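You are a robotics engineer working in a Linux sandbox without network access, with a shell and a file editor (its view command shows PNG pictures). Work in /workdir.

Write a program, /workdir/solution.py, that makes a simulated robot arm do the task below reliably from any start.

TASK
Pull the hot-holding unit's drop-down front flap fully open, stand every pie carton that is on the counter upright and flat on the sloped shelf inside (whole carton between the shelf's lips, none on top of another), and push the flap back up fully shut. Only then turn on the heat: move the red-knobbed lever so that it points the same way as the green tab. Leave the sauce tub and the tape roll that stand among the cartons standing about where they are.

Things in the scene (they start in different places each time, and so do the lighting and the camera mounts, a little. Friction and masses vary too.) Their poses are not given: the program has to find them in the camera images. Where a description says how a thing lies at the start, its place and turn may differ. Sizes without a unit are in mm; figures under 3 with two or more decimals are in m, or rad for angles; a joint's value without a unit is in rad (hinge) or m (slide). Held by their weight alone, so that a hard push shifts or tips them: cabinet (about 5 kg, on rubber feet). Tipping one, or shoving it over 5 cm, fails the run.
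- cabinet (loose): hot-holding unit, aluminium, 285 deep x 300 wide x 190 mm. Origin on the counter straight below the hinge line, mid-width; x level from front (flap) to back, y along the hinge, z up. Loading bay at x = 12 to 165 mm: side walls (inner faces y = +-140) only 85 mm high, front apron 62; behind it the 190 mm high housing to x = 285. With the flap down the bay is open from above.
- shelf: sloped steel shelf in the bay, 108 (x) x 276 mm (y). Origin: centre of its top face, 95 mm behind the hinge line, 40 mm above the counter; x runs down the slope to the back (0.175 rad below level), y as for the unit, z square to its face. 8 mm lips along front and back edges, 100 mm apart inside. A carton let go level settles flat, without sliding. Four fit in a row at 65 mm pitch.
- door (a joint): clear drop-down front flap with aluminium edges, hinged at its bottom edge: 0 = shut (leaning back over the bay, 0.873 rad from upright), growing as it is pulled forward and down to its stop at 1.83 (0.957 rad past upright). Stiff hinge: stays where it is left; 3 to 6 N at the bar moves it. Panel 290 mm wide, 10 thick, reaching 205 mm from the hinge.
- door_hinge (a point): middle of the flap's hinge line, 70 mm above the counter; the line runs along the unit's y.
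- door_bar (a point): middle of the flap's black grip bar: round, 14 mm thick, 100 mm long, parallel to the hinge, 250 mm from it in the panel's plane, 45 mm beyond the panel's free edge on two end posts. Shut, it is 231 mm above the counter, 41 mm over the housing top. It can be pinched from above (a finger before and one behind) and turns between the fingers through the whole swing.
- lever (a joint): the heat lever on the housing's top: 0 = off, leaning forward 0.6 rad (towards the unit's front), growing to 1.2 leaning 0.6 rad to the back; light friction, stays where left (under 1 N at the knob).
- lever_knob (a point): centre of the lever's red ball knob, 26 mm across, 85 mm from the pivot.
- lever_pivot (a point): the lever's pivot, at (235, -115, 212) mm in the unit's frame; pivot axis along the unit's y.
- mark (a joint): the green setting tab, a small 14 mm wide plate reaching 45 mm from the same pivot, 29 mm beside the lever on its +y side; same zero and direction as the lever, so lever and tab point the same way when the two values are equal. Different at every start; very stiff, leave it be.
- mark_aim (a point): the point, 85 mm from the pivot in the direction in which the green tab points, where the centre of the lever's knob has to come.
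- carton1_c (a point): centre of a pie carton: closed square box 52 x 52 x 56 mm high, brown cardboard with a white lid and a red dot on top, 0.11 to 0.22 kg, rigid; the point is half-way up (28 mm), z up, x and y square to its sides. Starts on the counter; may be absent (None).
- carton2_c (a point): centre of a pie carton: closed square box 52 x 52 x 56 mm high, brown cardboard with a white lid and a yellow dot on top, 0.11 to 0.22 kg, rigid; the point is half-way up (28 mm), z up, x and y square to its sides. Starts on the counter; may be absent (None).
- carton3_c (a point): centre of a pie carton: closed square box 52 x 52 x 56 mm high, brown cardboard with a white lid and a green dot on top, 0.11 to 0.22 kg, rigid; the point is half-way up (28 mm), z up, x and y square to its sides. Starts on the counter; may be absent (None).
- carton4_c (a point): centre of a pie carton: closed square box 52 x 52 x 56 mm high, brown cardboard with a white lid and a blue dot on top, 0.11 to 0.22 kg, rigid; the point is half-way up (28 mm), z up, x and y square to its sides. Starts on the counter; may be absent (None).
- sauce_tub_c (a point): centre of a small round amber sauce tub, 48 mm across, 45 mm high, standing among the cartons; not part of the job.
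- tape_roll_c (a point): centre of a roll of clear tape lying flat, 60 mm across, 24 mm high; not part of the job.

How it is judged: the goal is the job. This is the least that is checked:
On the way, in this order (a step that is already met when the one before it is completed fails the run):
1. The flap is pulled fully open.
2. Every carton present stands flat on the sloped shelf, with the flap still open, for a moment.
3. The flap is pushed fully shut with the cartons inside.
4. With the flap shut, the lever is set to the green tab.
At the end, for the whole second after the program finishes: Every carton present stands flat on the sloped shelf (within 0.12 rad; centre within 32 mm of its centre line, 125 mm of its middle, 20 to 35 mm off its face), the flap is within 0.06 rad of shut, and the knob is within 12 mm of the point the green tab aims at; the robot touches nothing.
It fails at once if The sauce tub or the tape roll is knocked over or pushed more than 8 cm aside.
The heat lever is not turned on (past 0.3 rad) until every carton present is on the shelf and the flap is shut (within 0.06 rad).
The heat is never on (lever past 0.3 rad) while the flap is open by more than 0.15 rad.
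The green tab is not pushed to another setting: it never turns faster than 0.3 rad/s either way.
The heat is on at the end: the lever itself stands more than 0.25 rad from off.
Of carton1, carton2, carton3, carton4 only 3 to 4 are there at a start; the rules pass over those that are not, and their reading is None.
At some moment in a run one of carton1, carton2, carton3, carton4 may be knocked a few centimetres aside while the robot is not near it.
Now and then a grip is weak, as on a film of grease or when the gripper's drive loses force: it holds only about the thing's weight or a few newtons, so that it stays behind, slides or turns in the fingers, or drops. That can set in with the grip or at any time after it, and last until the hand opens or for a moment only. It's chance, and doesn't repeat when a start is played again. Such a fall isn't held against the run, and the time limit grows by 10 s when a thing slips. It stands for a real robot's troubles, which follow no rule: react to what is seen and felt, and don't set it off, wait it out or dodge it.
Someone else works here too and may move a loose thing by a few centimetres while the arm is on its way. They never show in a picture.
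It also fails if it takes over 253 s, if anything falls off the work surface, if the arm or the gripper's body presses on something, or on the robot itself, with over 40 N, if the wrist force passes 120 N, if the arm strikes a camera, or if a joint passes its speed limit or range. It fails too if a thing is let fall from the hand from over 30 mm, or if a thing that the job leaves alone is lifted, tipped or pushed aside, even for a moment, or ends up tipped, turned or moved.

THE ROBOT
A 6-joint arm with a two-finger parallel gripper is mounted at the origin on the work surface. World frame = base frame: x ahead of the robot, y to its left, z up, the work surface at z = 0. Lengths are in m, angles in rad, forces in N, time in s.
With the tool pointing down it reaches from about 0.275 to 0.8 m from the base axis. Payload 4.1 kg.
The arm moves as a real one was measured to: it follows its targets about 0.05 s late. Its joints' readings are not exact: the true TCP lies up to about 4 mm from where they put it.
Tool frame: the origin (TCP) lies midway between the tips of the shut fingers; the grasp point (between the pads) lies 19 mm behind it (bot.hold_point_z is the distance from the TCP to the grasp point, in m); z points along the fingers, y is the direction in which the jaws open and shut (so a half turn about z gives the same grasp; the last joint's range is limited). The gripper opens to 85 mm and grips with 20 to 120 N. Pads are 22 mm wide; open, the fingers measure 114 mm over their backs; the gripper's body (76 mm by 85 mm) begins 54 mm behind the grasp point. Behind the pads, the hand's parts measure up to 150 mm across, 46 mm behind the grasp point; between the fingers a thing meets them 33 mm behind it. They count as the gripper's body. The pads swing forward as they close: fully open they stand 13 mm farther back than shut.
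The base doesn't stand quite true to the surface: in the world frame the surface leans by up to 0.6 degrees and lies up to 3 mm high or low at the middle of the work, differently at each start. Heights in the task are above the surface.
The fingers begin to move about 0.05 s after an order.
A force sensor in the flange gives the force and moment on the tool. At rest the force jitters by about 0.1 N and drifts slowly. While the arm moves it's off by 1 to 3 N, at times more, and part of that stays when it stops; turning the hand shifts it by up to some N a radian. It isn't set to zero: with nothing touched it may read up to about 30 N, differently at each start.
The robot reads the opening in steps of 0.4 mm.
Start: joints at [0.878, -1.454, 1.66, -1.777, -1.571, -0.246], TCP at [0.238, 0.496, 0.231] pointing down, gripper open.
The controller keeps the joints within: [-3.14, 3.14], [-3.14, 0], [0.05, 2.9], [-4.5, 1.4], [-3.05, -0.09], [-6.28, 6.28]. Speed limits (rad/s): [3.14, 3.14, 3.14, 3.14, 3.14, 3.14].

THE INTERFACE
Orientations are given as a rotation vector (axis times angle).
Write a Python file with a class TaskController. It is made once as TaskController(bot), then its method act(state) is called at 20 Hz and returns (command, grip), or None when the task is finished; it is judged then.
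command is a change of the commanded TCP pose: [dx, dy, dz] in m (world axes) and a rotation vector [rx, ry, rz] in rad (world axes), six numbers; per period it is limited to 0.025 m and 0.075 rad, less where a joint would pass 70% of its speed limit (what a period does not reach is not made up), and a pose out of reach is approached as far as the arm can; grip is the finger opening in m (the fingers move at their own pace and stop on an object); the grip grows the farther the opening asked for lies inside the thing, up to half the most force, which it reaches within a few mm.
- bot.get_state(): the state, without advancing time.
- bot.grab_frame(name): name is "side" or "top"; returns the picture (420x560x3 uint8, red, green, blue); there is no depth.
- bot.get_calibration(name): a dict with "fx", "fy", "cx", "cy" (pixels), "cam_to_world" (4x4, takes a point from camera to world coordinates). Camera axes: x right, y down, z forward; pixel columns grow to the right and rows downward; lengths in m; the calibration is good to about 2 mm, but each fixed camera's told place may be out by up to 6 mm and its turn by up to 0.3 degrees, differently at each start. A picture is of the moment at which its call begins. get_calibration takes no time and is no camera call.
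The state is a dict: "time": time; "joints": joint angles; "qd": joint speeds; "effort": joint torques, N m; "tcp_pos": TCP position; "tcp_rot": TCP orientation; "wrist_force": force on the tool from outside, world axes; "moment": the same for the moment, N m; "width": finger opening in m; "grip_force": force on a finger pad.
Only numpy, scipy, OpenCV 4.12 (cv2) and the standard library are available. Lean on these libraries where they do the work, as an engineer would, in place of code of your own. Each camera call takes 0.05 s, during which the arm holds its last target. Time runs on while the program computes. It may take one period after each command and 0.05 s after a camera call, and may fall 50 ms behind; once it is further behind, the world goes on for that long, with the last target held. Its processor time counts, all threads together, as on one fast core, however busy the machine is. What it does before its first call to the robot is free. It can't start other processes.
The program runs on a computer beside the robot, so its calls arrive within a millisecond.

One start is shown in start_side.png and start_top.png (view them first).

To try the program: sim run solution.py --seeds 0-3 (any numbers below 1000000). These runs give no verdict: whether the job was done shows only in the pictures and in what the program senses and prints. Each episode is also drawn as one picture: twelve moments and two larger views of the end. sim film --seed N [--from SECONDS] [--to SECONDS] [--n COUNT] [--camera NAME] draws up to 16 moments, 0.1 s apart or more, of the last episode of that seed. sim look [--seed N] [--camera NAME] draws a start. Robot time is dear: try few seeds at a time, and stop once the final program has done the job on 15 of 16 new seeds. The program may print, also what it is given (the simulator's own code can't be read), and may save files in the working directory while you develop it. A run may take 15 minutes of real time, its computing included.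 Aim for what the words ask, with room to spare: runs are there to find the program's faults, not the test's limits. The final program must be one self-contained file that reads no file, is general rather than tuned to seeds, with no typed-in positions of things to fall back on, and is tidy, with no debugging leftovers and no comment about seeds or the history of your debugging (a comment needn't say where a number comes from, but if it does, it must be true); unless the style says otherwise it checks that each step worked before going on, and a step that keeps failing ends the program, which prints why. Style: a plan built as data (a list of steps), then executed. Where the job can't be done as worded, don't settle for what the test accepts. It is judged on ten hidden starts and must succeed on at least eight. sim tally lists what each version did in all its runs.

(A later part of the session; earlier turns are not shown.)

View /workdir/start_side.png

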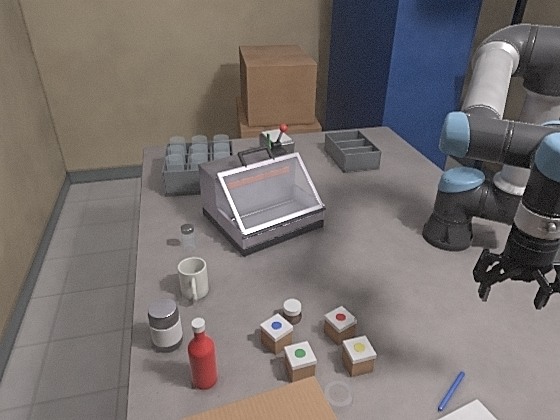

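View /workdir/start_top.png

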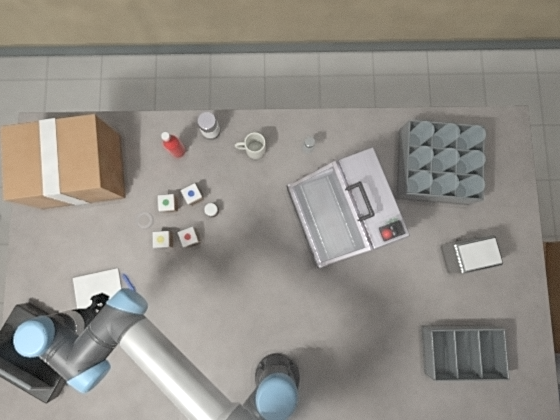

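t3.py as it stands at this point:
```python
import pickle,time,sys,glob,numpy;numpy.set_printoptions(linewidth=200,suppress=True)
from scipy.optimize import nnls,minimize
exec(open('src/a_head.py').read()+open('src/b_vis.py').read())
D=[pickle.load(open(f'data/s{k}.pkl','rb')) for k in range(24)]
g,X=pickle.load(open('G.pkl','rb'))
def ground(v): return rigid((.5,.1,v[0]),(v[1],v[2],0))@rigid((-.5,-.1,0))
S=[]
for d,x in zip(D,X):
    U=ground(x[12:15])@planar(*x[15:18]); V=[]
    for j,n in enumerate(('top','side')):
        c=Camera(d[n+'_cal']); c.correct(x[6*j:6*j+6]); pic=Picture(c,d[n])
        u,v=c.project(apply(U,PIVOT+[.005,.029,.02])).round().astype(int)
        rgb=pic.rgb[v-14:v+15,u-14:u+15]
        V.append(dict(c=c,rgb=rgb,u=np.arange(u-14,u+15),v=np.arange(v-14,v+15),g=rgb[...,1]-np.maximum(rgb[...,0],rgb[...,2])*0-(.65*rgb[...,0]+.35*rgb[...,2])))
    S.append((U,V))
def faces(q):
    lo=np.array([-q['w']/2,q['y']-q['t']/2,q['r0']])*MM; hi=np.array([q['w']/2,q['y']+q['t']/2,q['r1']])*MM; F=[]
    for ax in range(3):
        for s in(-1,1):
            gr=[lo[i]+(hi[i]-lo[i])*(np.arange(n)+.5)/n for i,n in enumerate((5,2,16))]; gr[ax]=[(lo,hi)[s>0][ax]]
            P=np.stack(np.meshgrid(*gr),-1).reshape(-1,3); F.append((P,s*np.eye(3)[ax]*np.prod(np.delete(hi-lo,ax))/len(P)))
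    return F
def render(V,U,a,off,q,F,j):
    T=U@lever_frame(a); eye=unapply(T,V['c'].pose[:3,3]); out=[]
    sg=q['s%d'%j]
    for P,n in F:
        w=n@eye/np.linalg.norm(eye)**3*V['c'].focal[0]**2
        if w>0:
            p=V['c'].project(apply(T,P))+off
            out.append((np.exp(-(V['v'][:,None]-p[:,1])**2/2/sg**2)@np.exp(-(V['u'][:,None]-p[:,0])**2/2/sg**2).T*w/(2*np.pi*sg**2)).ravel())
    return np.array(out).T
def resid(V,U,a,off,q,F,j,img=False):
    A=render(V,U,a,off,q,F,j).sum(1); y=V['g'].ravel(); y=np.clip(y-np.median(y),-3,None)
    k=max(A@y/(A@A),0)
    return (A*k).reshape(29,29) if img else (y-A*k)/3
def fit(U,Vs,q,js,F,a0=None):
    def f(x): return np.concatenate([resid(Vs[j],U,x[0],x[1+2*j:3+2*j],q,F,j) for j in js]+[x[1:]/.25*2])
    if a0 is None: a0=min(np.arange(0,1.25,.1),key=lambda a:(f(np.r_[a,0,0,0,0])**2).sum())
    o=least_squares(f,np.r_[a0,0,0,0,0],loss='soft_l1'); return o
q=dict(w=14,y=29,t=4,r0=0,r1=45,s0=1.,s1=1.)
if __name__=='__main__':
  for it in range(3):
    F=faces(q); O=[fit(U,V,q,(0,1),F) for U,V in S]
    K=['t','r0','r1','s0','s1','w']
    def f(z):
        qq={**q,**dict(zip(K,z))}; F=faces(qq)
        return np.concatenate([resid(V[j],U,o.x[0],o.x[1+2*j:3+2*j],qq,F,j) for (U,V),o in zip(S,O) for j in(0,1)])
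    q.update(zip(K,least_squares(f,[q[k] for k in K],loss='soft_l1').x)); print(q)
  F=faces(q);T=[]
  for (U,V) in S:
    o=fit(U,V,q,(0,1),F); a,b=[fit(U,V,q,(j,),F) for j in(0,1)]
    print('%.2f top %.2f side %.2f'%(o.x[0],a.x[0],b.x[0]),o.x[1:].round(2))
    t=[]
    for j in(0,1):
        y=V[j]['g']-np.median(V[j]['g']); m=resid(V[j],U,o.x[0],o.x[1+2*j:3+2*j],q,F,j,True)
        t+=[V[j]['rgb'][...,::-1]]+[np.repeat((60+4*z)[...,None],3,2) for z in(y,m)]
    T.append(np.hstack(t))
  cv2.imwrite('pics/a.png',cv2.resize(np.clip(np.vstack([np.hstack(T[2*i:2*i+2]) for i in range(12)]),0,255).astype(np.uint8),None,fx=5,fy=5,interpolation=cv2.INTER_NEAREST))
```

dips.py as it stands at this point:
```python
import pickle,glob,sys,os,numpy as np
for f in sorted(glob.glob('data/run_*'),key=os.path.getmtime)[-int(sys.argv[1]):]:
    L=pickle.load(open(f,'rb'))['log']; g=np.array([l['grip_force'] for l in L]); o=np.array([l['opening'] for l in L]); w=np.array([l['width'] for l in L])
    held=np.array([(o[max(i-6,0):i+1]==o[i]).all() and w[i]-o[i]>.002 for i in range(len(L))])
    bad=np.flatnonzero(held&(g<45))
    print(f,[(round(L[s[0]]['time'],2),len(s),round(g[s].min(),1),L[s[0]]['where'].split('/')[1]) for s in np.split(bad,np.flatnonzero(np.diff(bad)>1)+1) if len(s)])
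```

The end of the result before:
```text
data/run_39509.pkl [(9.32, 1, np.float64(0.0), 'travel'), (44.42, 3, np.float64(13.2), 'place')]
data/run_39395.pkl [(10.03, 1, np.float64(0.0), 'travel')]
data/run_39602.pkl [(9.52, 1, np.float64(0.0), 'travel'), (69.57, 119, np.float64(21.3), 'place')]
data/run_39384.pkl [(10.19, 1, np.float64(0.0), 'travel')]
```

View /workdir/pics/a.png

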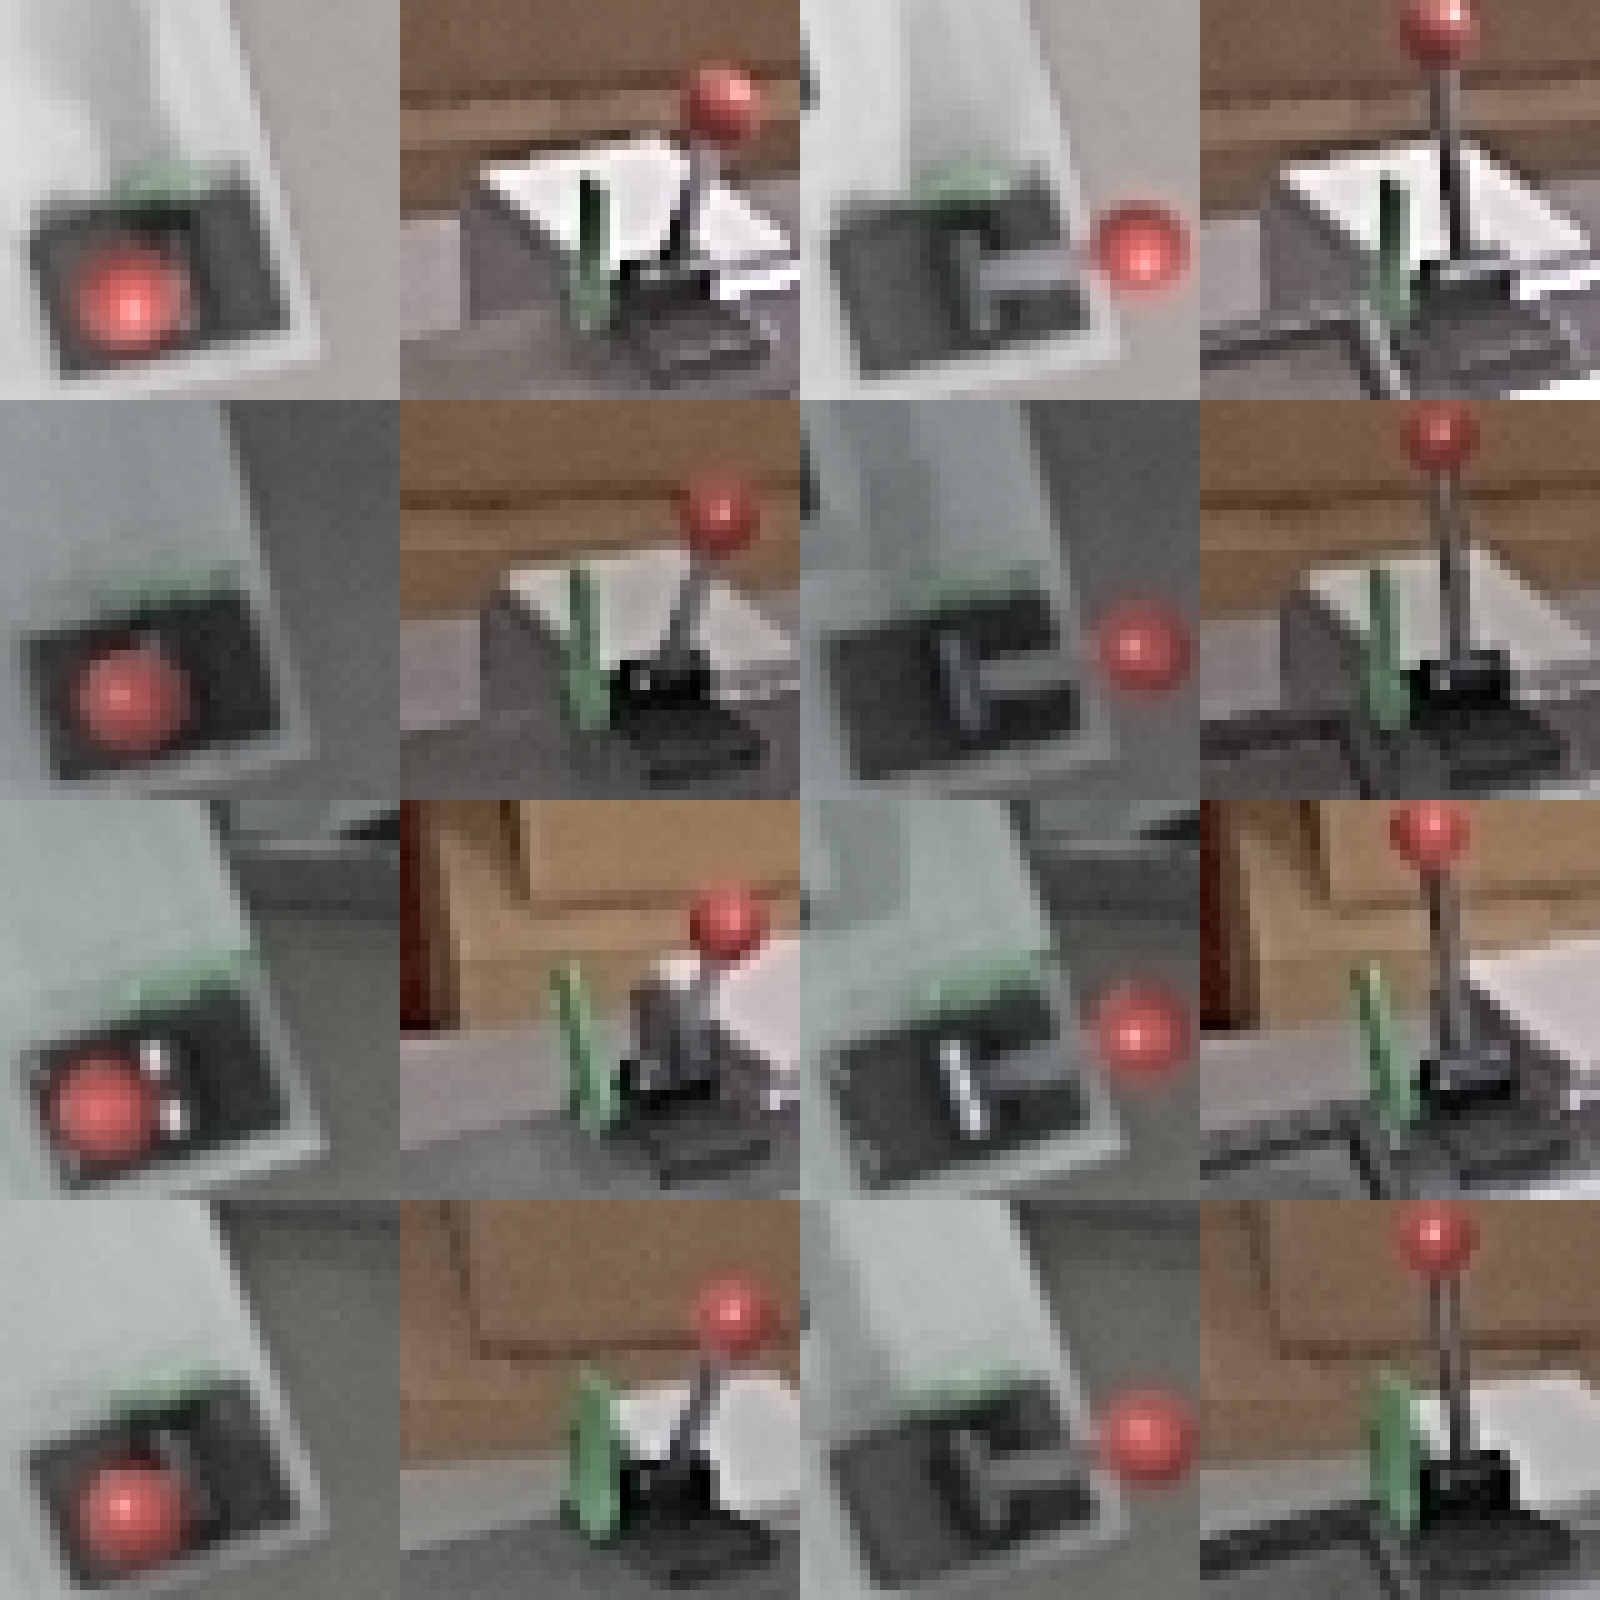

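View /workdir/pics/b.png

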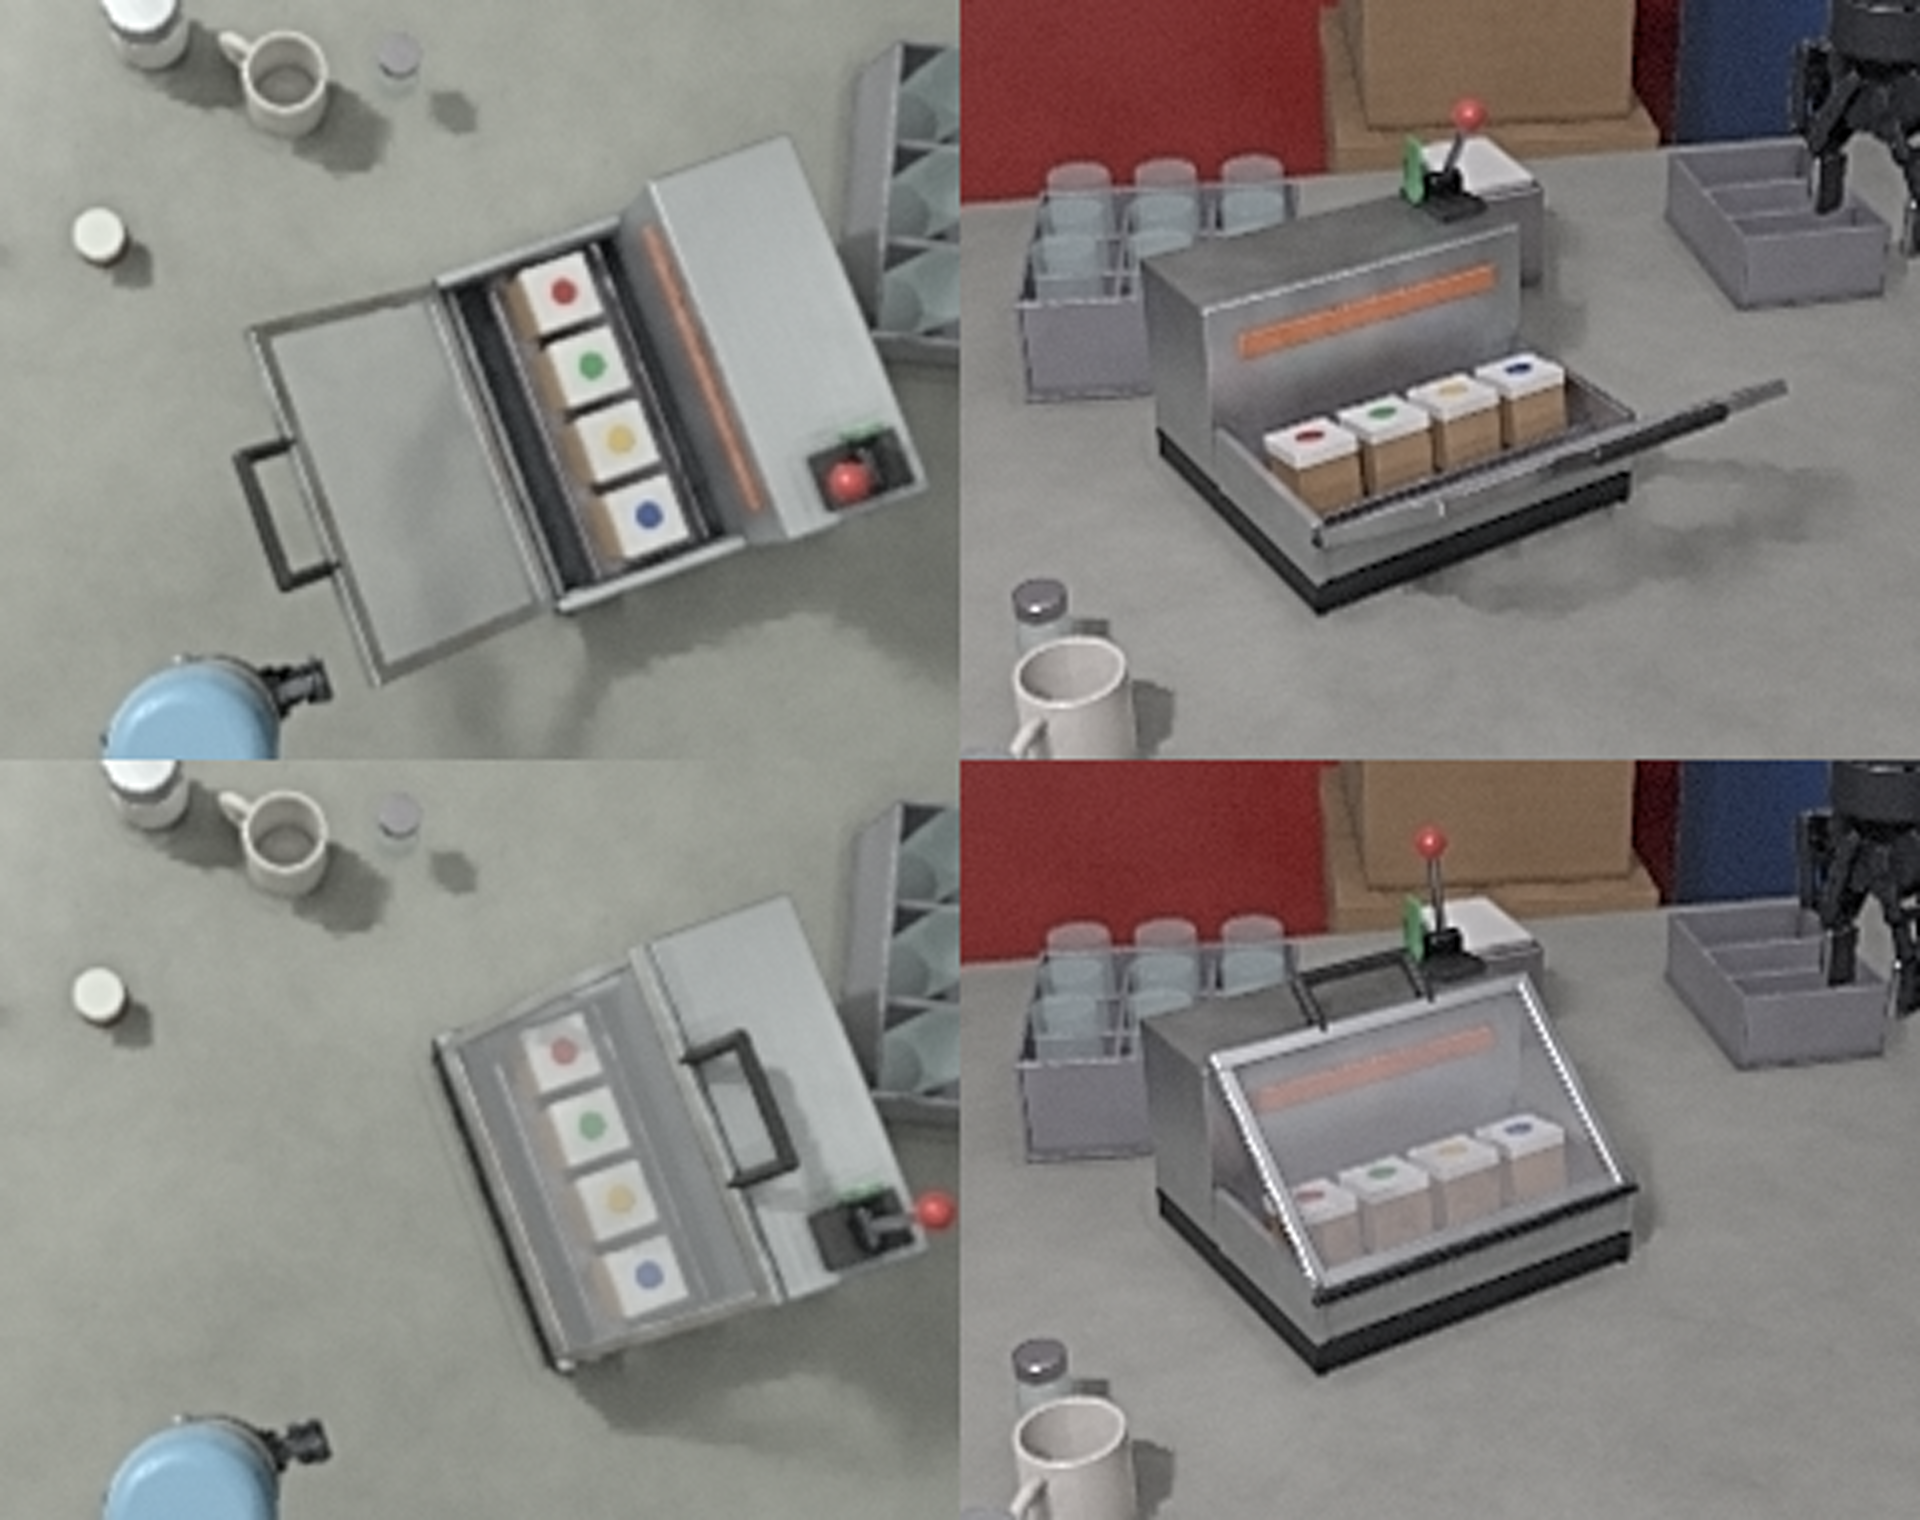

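```bash
cd /workdir; cat > t3.py <<'E'
import pickle,time,sys,glob,numpy;numpy.set_printoptions(linewidth=200,suppress=True)
from scipy.optimize import nnls,minimize
exec(open('src/a_head.py').read()+open('src/b_vis.py').read())
D=[pickle.load(open(f'data/s{k}.pkl','rb')) for k in range(24)]
g,X=pickle.load(open('G.pkl','rb'))
def ground(v): return rigid((.5,.1,v[0]),(v[1],v[2],0))@rigid((-.5,-.1,0))
S=[];H=13
def view(c,rgb,U):
    u,v=c.project(apply(U,PIVOT+[.005,.029,.018])).round().astype(int); w=np.s_[v-H:v+H+1,u-H:u+H+1]
    lum=blur(rgb@np.float32([.3,.59,.11]),1.6)[w]; rgb=rgb[w]; uu,vv=np.arange(u-H,u+H+1),np.arange(v-H,v+H+1)
    P=np.stack(np.meshgrid(uu,vv),-1)
    core=c.project(apply(U,np.array([apply(lever_frame(a),[0,.029,r]) for a in np.linspace(.3,1.2,8) for r in(0,.02,.045)])))
    near=np.linalg.norm(P[:,:,None]-core,axis=-1).min(-1)<7
    red=(rgb[...,0]-rgb[...,1])-2*(rgb[...,1]-rgb[...,2]).clip(0)
    near&=cv2.dilate((red>30).astype(np.uint8),np.ones((5,5)))==0
    return dict(c=c,rgb=rgb,u=uu,v=vv,g=rgb[...,1]-(.47*rgb[...,0]+.53*rgb[...,2]),m=near.ravel(),B=np.c_[np.ones(lum.size),lum.ravel()/100,(rgb[...,0]-rgb[...,2]).ravel()/30][:,:2])
for d,x in zip(D,X):
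    U=ground(x[12:15])@planar(*x[15:18]); V=[]
    for j,n in enumerate(('top','side')):
        c=Camera(d[n+'_cal']); c.correct(x[6*j:6*j+6]); V.append(view(c,Picture(c,d[n]).rgb,U))
    S.append((U,V,'%d'%(d['top_cal']['cam_to_world'][0,3]*1e5)))
for f in sorted(glob.glob('data/run_*')):
    R=pickle.load(open(f,'rb')); op=[l for l in R['looks'] if l['flap']>1.7]; l=op[0]; U=l['ground']@planar(*l['place']); V=[]
    for j,n in enumerate(('top','side')):
        c=Camera(R['cal'][n]); c.pose=l['cams'][j]; V.append(view(c,np.mean([l['rgb'][j] for l in op],0,dtype=np.float32),U))
    S.append((U,V,f[9:-4]+' open'))
def box(lo,hi,ns):
    F=[]
    for ax in range(3):
        for s in(-1,1):
            gr=[lo[i]+(hi[i]-lo[i])*(np.arange(n)+.5)/n for i,n in enumerate(ns)]; gr[ax]=[(lo,hi)[s>0][ax]]
            P=np.stack(np.meshgrid(*gr),-1).reshape(-1,3); F.append((P,s*np.eye(3)[ax]*np.prod(np.delete(hi-lo,ax))/len(P)))
    return F
def faces(q):
    F=box(np.array([-q['w']/2,q['y']-q['t']/2,q['r0']])*MM,np.array([q['w']/2,q['y']+q['t']/2,q['r1']])*MM,(5,2,12))
    return F
def splat(V,p,sg): return (np.exp(-(V['v'][:,None]-p[:,1])**2/2/sg**2)@np.exp(-(V['u'][:,None]-p[:,0])**2/2/sg**2).T/(2*np.pi*sg**2)).ravel()
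def render(V,U,a,off,q,F,j):
    T=U@lever_frame(a); eye=unapply(T,V['c'].pose[:3,3]); out=[]
    sg=q['s%d'%j]
    for P,n in F:
        w=n@eye/np.linalg.norm(eye)**3*V['c'].focal[0]**2
        if w>0: out.append(splat(V,V['c'].project(apply(T,P))+off,sg)*w)
    h=np.vstack([circle(q['rh']*MM*r,12) for r in(.4,.85)])
    out.append(splat(V,V['c'].project(apply(U,PIVOT+np.c_[h[:,0],np.full(len(h),q['yh']*MM),h[:,1]]))+off,sg)*q['ah%d'%j])
    return np.array(out).T
def resid(V,U,a,off,q,F,j,img=False):
    A=render(V,U,a,off,q,F,j); y=V['g'].ravel(); m=V['m']
    # common amplitude + damped per-face deviations
    M=np.c_[A.sum(1),V['B'],A]; n=A.shape[1]; reg=np.c_[np.zeros((n,M.shape[1]-n)),np.eye(n)*LAM]
    k=np.linalg.lstsq(np.vstack([M[m],reg]),np.r_[y[m],np.zeros(n)],rcond=None)[0]
    return (M@k).reshape(2*H+1,-1) if img else np.r_[(y-M@k)[m],reg@k]/1.5
LAM=float(sys.argv[1]); OFF=float(sys.argv[2])
def fit(U,Vs,q,js,F,a0=None):
    def f(x): return np.concatenate([resid(Vs[j],U,x[0],x[1+2*j:3+2*j],q,F,j) for j in js]+[x[1:]*OFF])
    if a0 is None: a0=min(np.arange(0.3,1.25,.1),key=lambda a:(f(np.r_[a,0,0,0,0])**2).sum())
    return least_squares(f,np.r_[a0,0,0,0,0])
q=dict(w=14,y=29,t=4,r0=8,r1=45,s0=1.7,s1=1.5,rh=10,yh=29,ah0=.3,ah1=.5)
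if __name__=='__main__':
  for it in range(3):
    F=faces(q); O=[fit(U,V,q,(0,1),F) for U,V,_ in S]
    K=['t','s0','s1','rh','yh','ah0','ah1']+sys.argv[3:]
    def f(z):
        qq={**q,**dict(zip(K,z))}; F=faces(qq)
        return np.concatenate([resid(V[j],U,o.x[0],o.x[1+2*j:3+2*j],qq,F,j) for (U,V,_),o in zip(S,O) for j in(0,1)])
    q.update(zip(K,least_squares(f,[q[k] for k in K],loss='soft_l1').x))
  print({k:round(float(v),2) for k,v in q.items()})
  F=faces(q);T=[];dd=[]
  for (U,V,nm) in S:
    o=fit(U,V,q,(0,1),F); a,b=[fit(U,V,q,(j,),F) for j in(0,1)]
    sd=[np.sqrt(np.linalg.inv(z.jac.T@z.jac)[0,0]*np.mean(z.fun**2)) for z in(a,b)]
    print(nm,'%.2f top %.2f±%.3f side %.2f±%.3f'%(o.x[0],a.x[0],sd[0],b.x[0],sd[1]),o.x[1:].round(2)); dd.append(a.x[0]-b.x[0])
    t=[]
    for j in(0,1):
        y=V[j]['g']; m=resid(V[j],U,o.x[0],o.x[1+2*j:3+2*j],q,F,j,True); k=V[j]['m'].reshape(y.shape)
        t+=[V[j]['rgb'][...,::-1]]+[np.repeat(z[...,None],3,2) for z in(60+4*y,(128+12*(y-m))*k)]
    T.append(np.hstack(t))
  print(np.median(dd),np.median(np.abs(dd-np.median(dd)))*1.48)
  T=T[-28:];cv2.imwrite('pics/a.png',cv2.resize(np.clip(np.vstack([np.hstack(T[2*i:2*i+2]) for i in range(14)]),0,255).astype(np.uint8),None,fx=5,fy=5,interpolation=cv2.INTER_NEAREST))
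E
export OMP_NUM_THREADS=1; for a in "1 10" "0.05 10" "0.2 20" "0.2 10 r1 w"; do (python3 t3.py $a | sed -n '1p;$p' | sed "s/^/$a: /") & done; wait; python3 t3.py 0.2 10
```

View /workdir/pics/a.png

```text
0.2 20: {'w': 14.0, 'y': 29.0, 't': 6.52, 'r0': 8.0, 'r1': 45.0, 's0': 1.93, 's1': 1.74, 'rh': 13.22, 'yh': 27.87, 'ah0': 0.92, 'ah1': 0.72}
0.2 20: 0.009943999040706697 0.07924060392549434
1 10: {'w': 14.0, 'y': 29.0, 't': 8.61, 'r0': 8.0, 'r1': 45.0, 's0': 1.83, 's1': 1.62, 'rh': 12.98, 'yh': 28.23, 'ah0': 0.51, 'ah1': 0.82}
1 10: -0.017038072529636183 0.06975299002548734
0.05 10: {'w': 14.0, 'y': 29.0, 't': 4.35, 'r0': 8.0, 'r1': 45.0, 's0': 1.99, 's1': 1.85, 'rh': 12.3, 'yh': 28.25, 'ah0': 0.94, 'ah1': 0.58}
0.05 10: -0.02165687214289458 0.09703627864293131
0.2 10 r1 w: {'w': 14.97, 'y': 29.0, 't': 5.97, 'r0': 8.0, 'r1': 45.2, 's0': 1.93, 's1': 1.75, 'rh': 12.85, 'yh': 28.24, 'ah0': 0.77, 'ah1': 0.7}
0.2 10 r1 w: -0.02207403808487829 0.09073424463860207
{'w': 14.0, 'y': 29.0, 't': 6.29, 'r0': 8.0, 'r1': 45.0, 's0': 1.93, 's1': 1.75, 'rh': 12.78, 'yh': 28.23, 'ah0': 0.78, 'ah1': 0.68}
40262 0.63 top 0.62±0.007 side 0.67±0.016 [-0.02  0.06  0.63 -0.1 ]
39602 0.58 top 0.58±0.007 side 0.58±0.009 [-0.15  0.06  0.11 -0.15]
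39395 0.70 top 0.70±0.008 side 0.70±0.013 [-0.11  0.03  0.08  0.24]
39597 0.83 top 0.83±0.007 side 0.83±0.017 [0.07 0.24 0.08 0.59]
37549 0.84 top 0.83±0.006 side 0.87±0.013 [-0.13  0.09  0.44 -0.29]
39384 0.52 top 0.52±0.005 side 0.56±0.015 [ 0.02  0.19  0.23 -0.02]
39509 1.18 top 1.31±0.021 side 1.01±0.024 [-0.18  0.21  0.37 -0.49]
43151 0.82 top 0.78±0.007 side 0.87±0.021 [-0.14  0.16  0.61 -0.44]
42148 0.80 top 0.79±0.009 side 0.86±0.014 [-0.26  0.36  0.06 -0.07]
40428 0.61 top 0.60±0.006 side 0.66±0.013 [-0.04  0.07 -0.04 -0.08]
43087 1.10 top 1.06±0.011 side 1.19±0.020 [-0.12  0.14  0.08 -0.35]
38662 0.87 top 0.87±0.010 side 0.97±0.051 [ 0.01  0.31  0.62 -0.16]
39573 0.65 top 0.91±0.056 side 0.68±0.014 [-0.02  0.01  0.17 -0.07]
42699 1.06 top 1.20±0.025 side 1.06±0.020 [-0.07  0.17 -0.09 -0.24]
40988 0.70 top 0.71±0.005 side 0.68±0.017 [ 0.12  0.17  0.15 -0.64]
38990 0.72 top 0.62±0.026 side 0.77±0.014 [-0.01  0.06  0.14 -0.12]
39785 0.93 top 0.95±0.023 side 0.91±0.024 [ 0.03  0.08 -0.07 -0.37]
41996 0.73 top 0.70±0.006 side 0.82±0.019 [-0.12  0.26  0.57 -0.31]
39438 0.55 top 0.57±0.007 side 0.46±0.012 [ 0.16  0.37 -0.27 -0.04]
41087 0.92 top 0.85±0.020 side 1.17±0.018 [-0.01  0.07  0.16  0.33]
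40927 0.71 top 0.72±0.006 side 0.69±0.018 [-0.01  0.12  0.14 -0.74]
39472 1.06 top 1.12±0.016 side 1.05±0.011 [-0.05  0.16 -0.15 -0.49]
42856 0.99 top 1.18±0.044 side 0.97±0.016 [ 0.    0.07  0.25 -0.15]
40289 0.69 top 0.69±0.011 side 0.69±0.016 [0.02 0.08 0.06 0.  ]
39384 open 0.52 top 0.52±0.004 side 0.51±0.018 [0.01 0.11 0.27 0.11]
39395 open 0.68 top 0.67±0.007 side 0.72±0.014 [-0.13  0.05  0.29  0.19]
39509 open 0.90 top 1.31±0.020 side 0.92±0.020 [-0.13  0.22  0.41 -0.16]
39602 open 0.56 top 0.58±0.007 side 0.53±0.011 [ 0.01  0.06 -0.09  0.79]
-0.001364113880368778 0.08792964438914824
```

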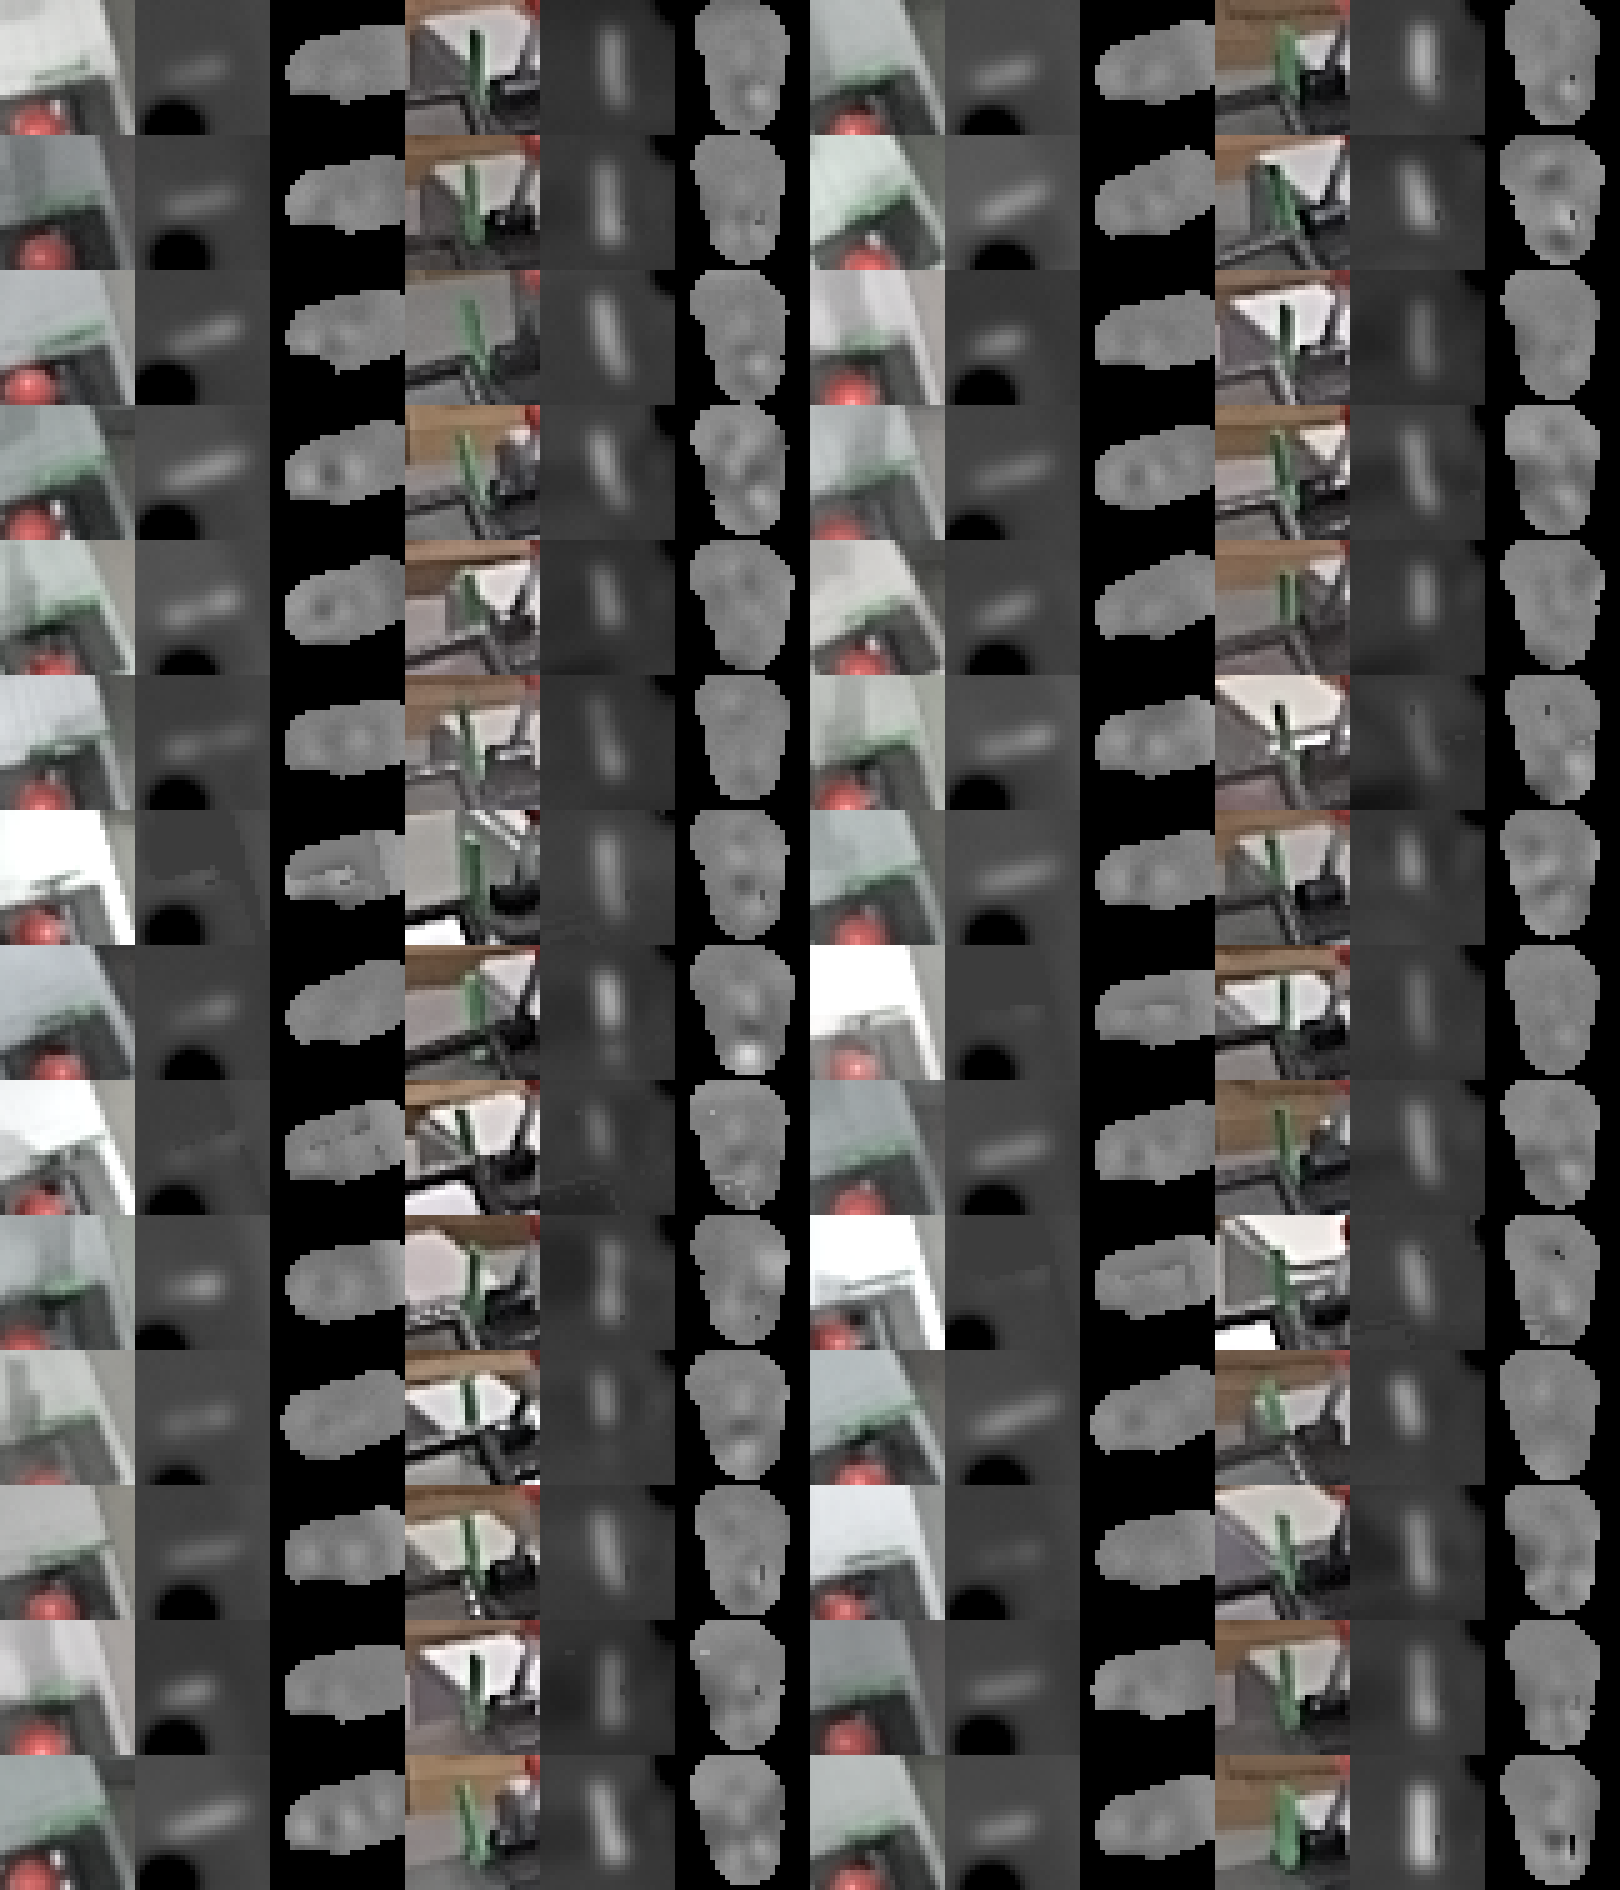

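```bash
cd /workdir; cat > t6.py <<'E'
import sys; sys.argv=['',1,10]
exec(open('t3.py').read().split("if __name__")[0])
q.update({'t': 8.6,'s0': 1.83, 's1': 1.62, 'rh': 12.98, 'yh': 28.23, 'ah0': 0.51, 'ah1': 0.82});F=faces(q)
A=[fit(U,V,q,(0,1),F).x for U,V,_ in S]
def samp(V,P,off=0):
    uv=(V['c'].project(P)+off-[V['u'][0],V['v'][0]]).astype(np.float32); return cv2.remap(V['rgb'],uv,None,cv2.INTER_CUBIC,borderMode=cv2.BORDER_REPLICATE)
x,z=np.meshgrid(np.arange(-40,40,.2),np.arange(60,-25,-.2)); L=np.stack([x,0*x+29,z],-1)*MM
ims=np.array([samp(V[1],apply(U@lever_frame(a[0]),L),a[3:5]) for (U,V,_),a in zip(S,A)])
m=np.hstack([np.median(ims[:24],0),ims[24:].mean(0)]+[ims[i] for i in(25,26,27)])
for k in range(5):
    cv2.rectangle(m,(k*400+165,75),(k*400+235,300),(255,255,0)); cv2.circle(m,(k*400+200,300),50,(255,0,0))
rows=[]
x,y=np.meshgrid(np.arange(-30,70,.2),np.arange(41,17,-.4))
for i in np.argsort([a[0] for a in A[:24]]):
    U,V,nm=S[i]; im=samp(V[0],apply(U,PIVOT+np.stack([x,y,0*x],-1)*MM)).copy()
    gr=im[...,1]-.47*im[...,0]-.53*im[...,2]; gr=gr-np.median(gr[:,-30:]); gr=np.repeat((gr/gr.max()*255)[...,None],3,2)
    eye=unapply(U,V[0]['c'].pose[:3,3])-PIVOT
    for p in[(0,0,0),(-7,0,45),(7,0,45)]:
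        P=apply(lever_frame(A[i][0]),np.array(p)*MM)-PIVOT; X_=P[0]+(P[0]-eye[0])*P[2]/(eye[2]-P[2]); c=int((X_/MM+30)/.2); im[:15,c]=gr[:15,c]=(255,0,0)
    cv2.putText(gr,'%.2f'%A[i][0],(0,30),0,.5,(255,255,0)); rows.append(np.hstack([im,gr]))
cv2.imwrite('pics/a.png',np.clip(np.vstack([m,np.hstack([np.vstack(rows[:12]),np.vstack(rows[12:])])]),0,255).astype(np.uint8)[...,::-1])
E
python3 t6.py
```

View /workdir/pics/a.png

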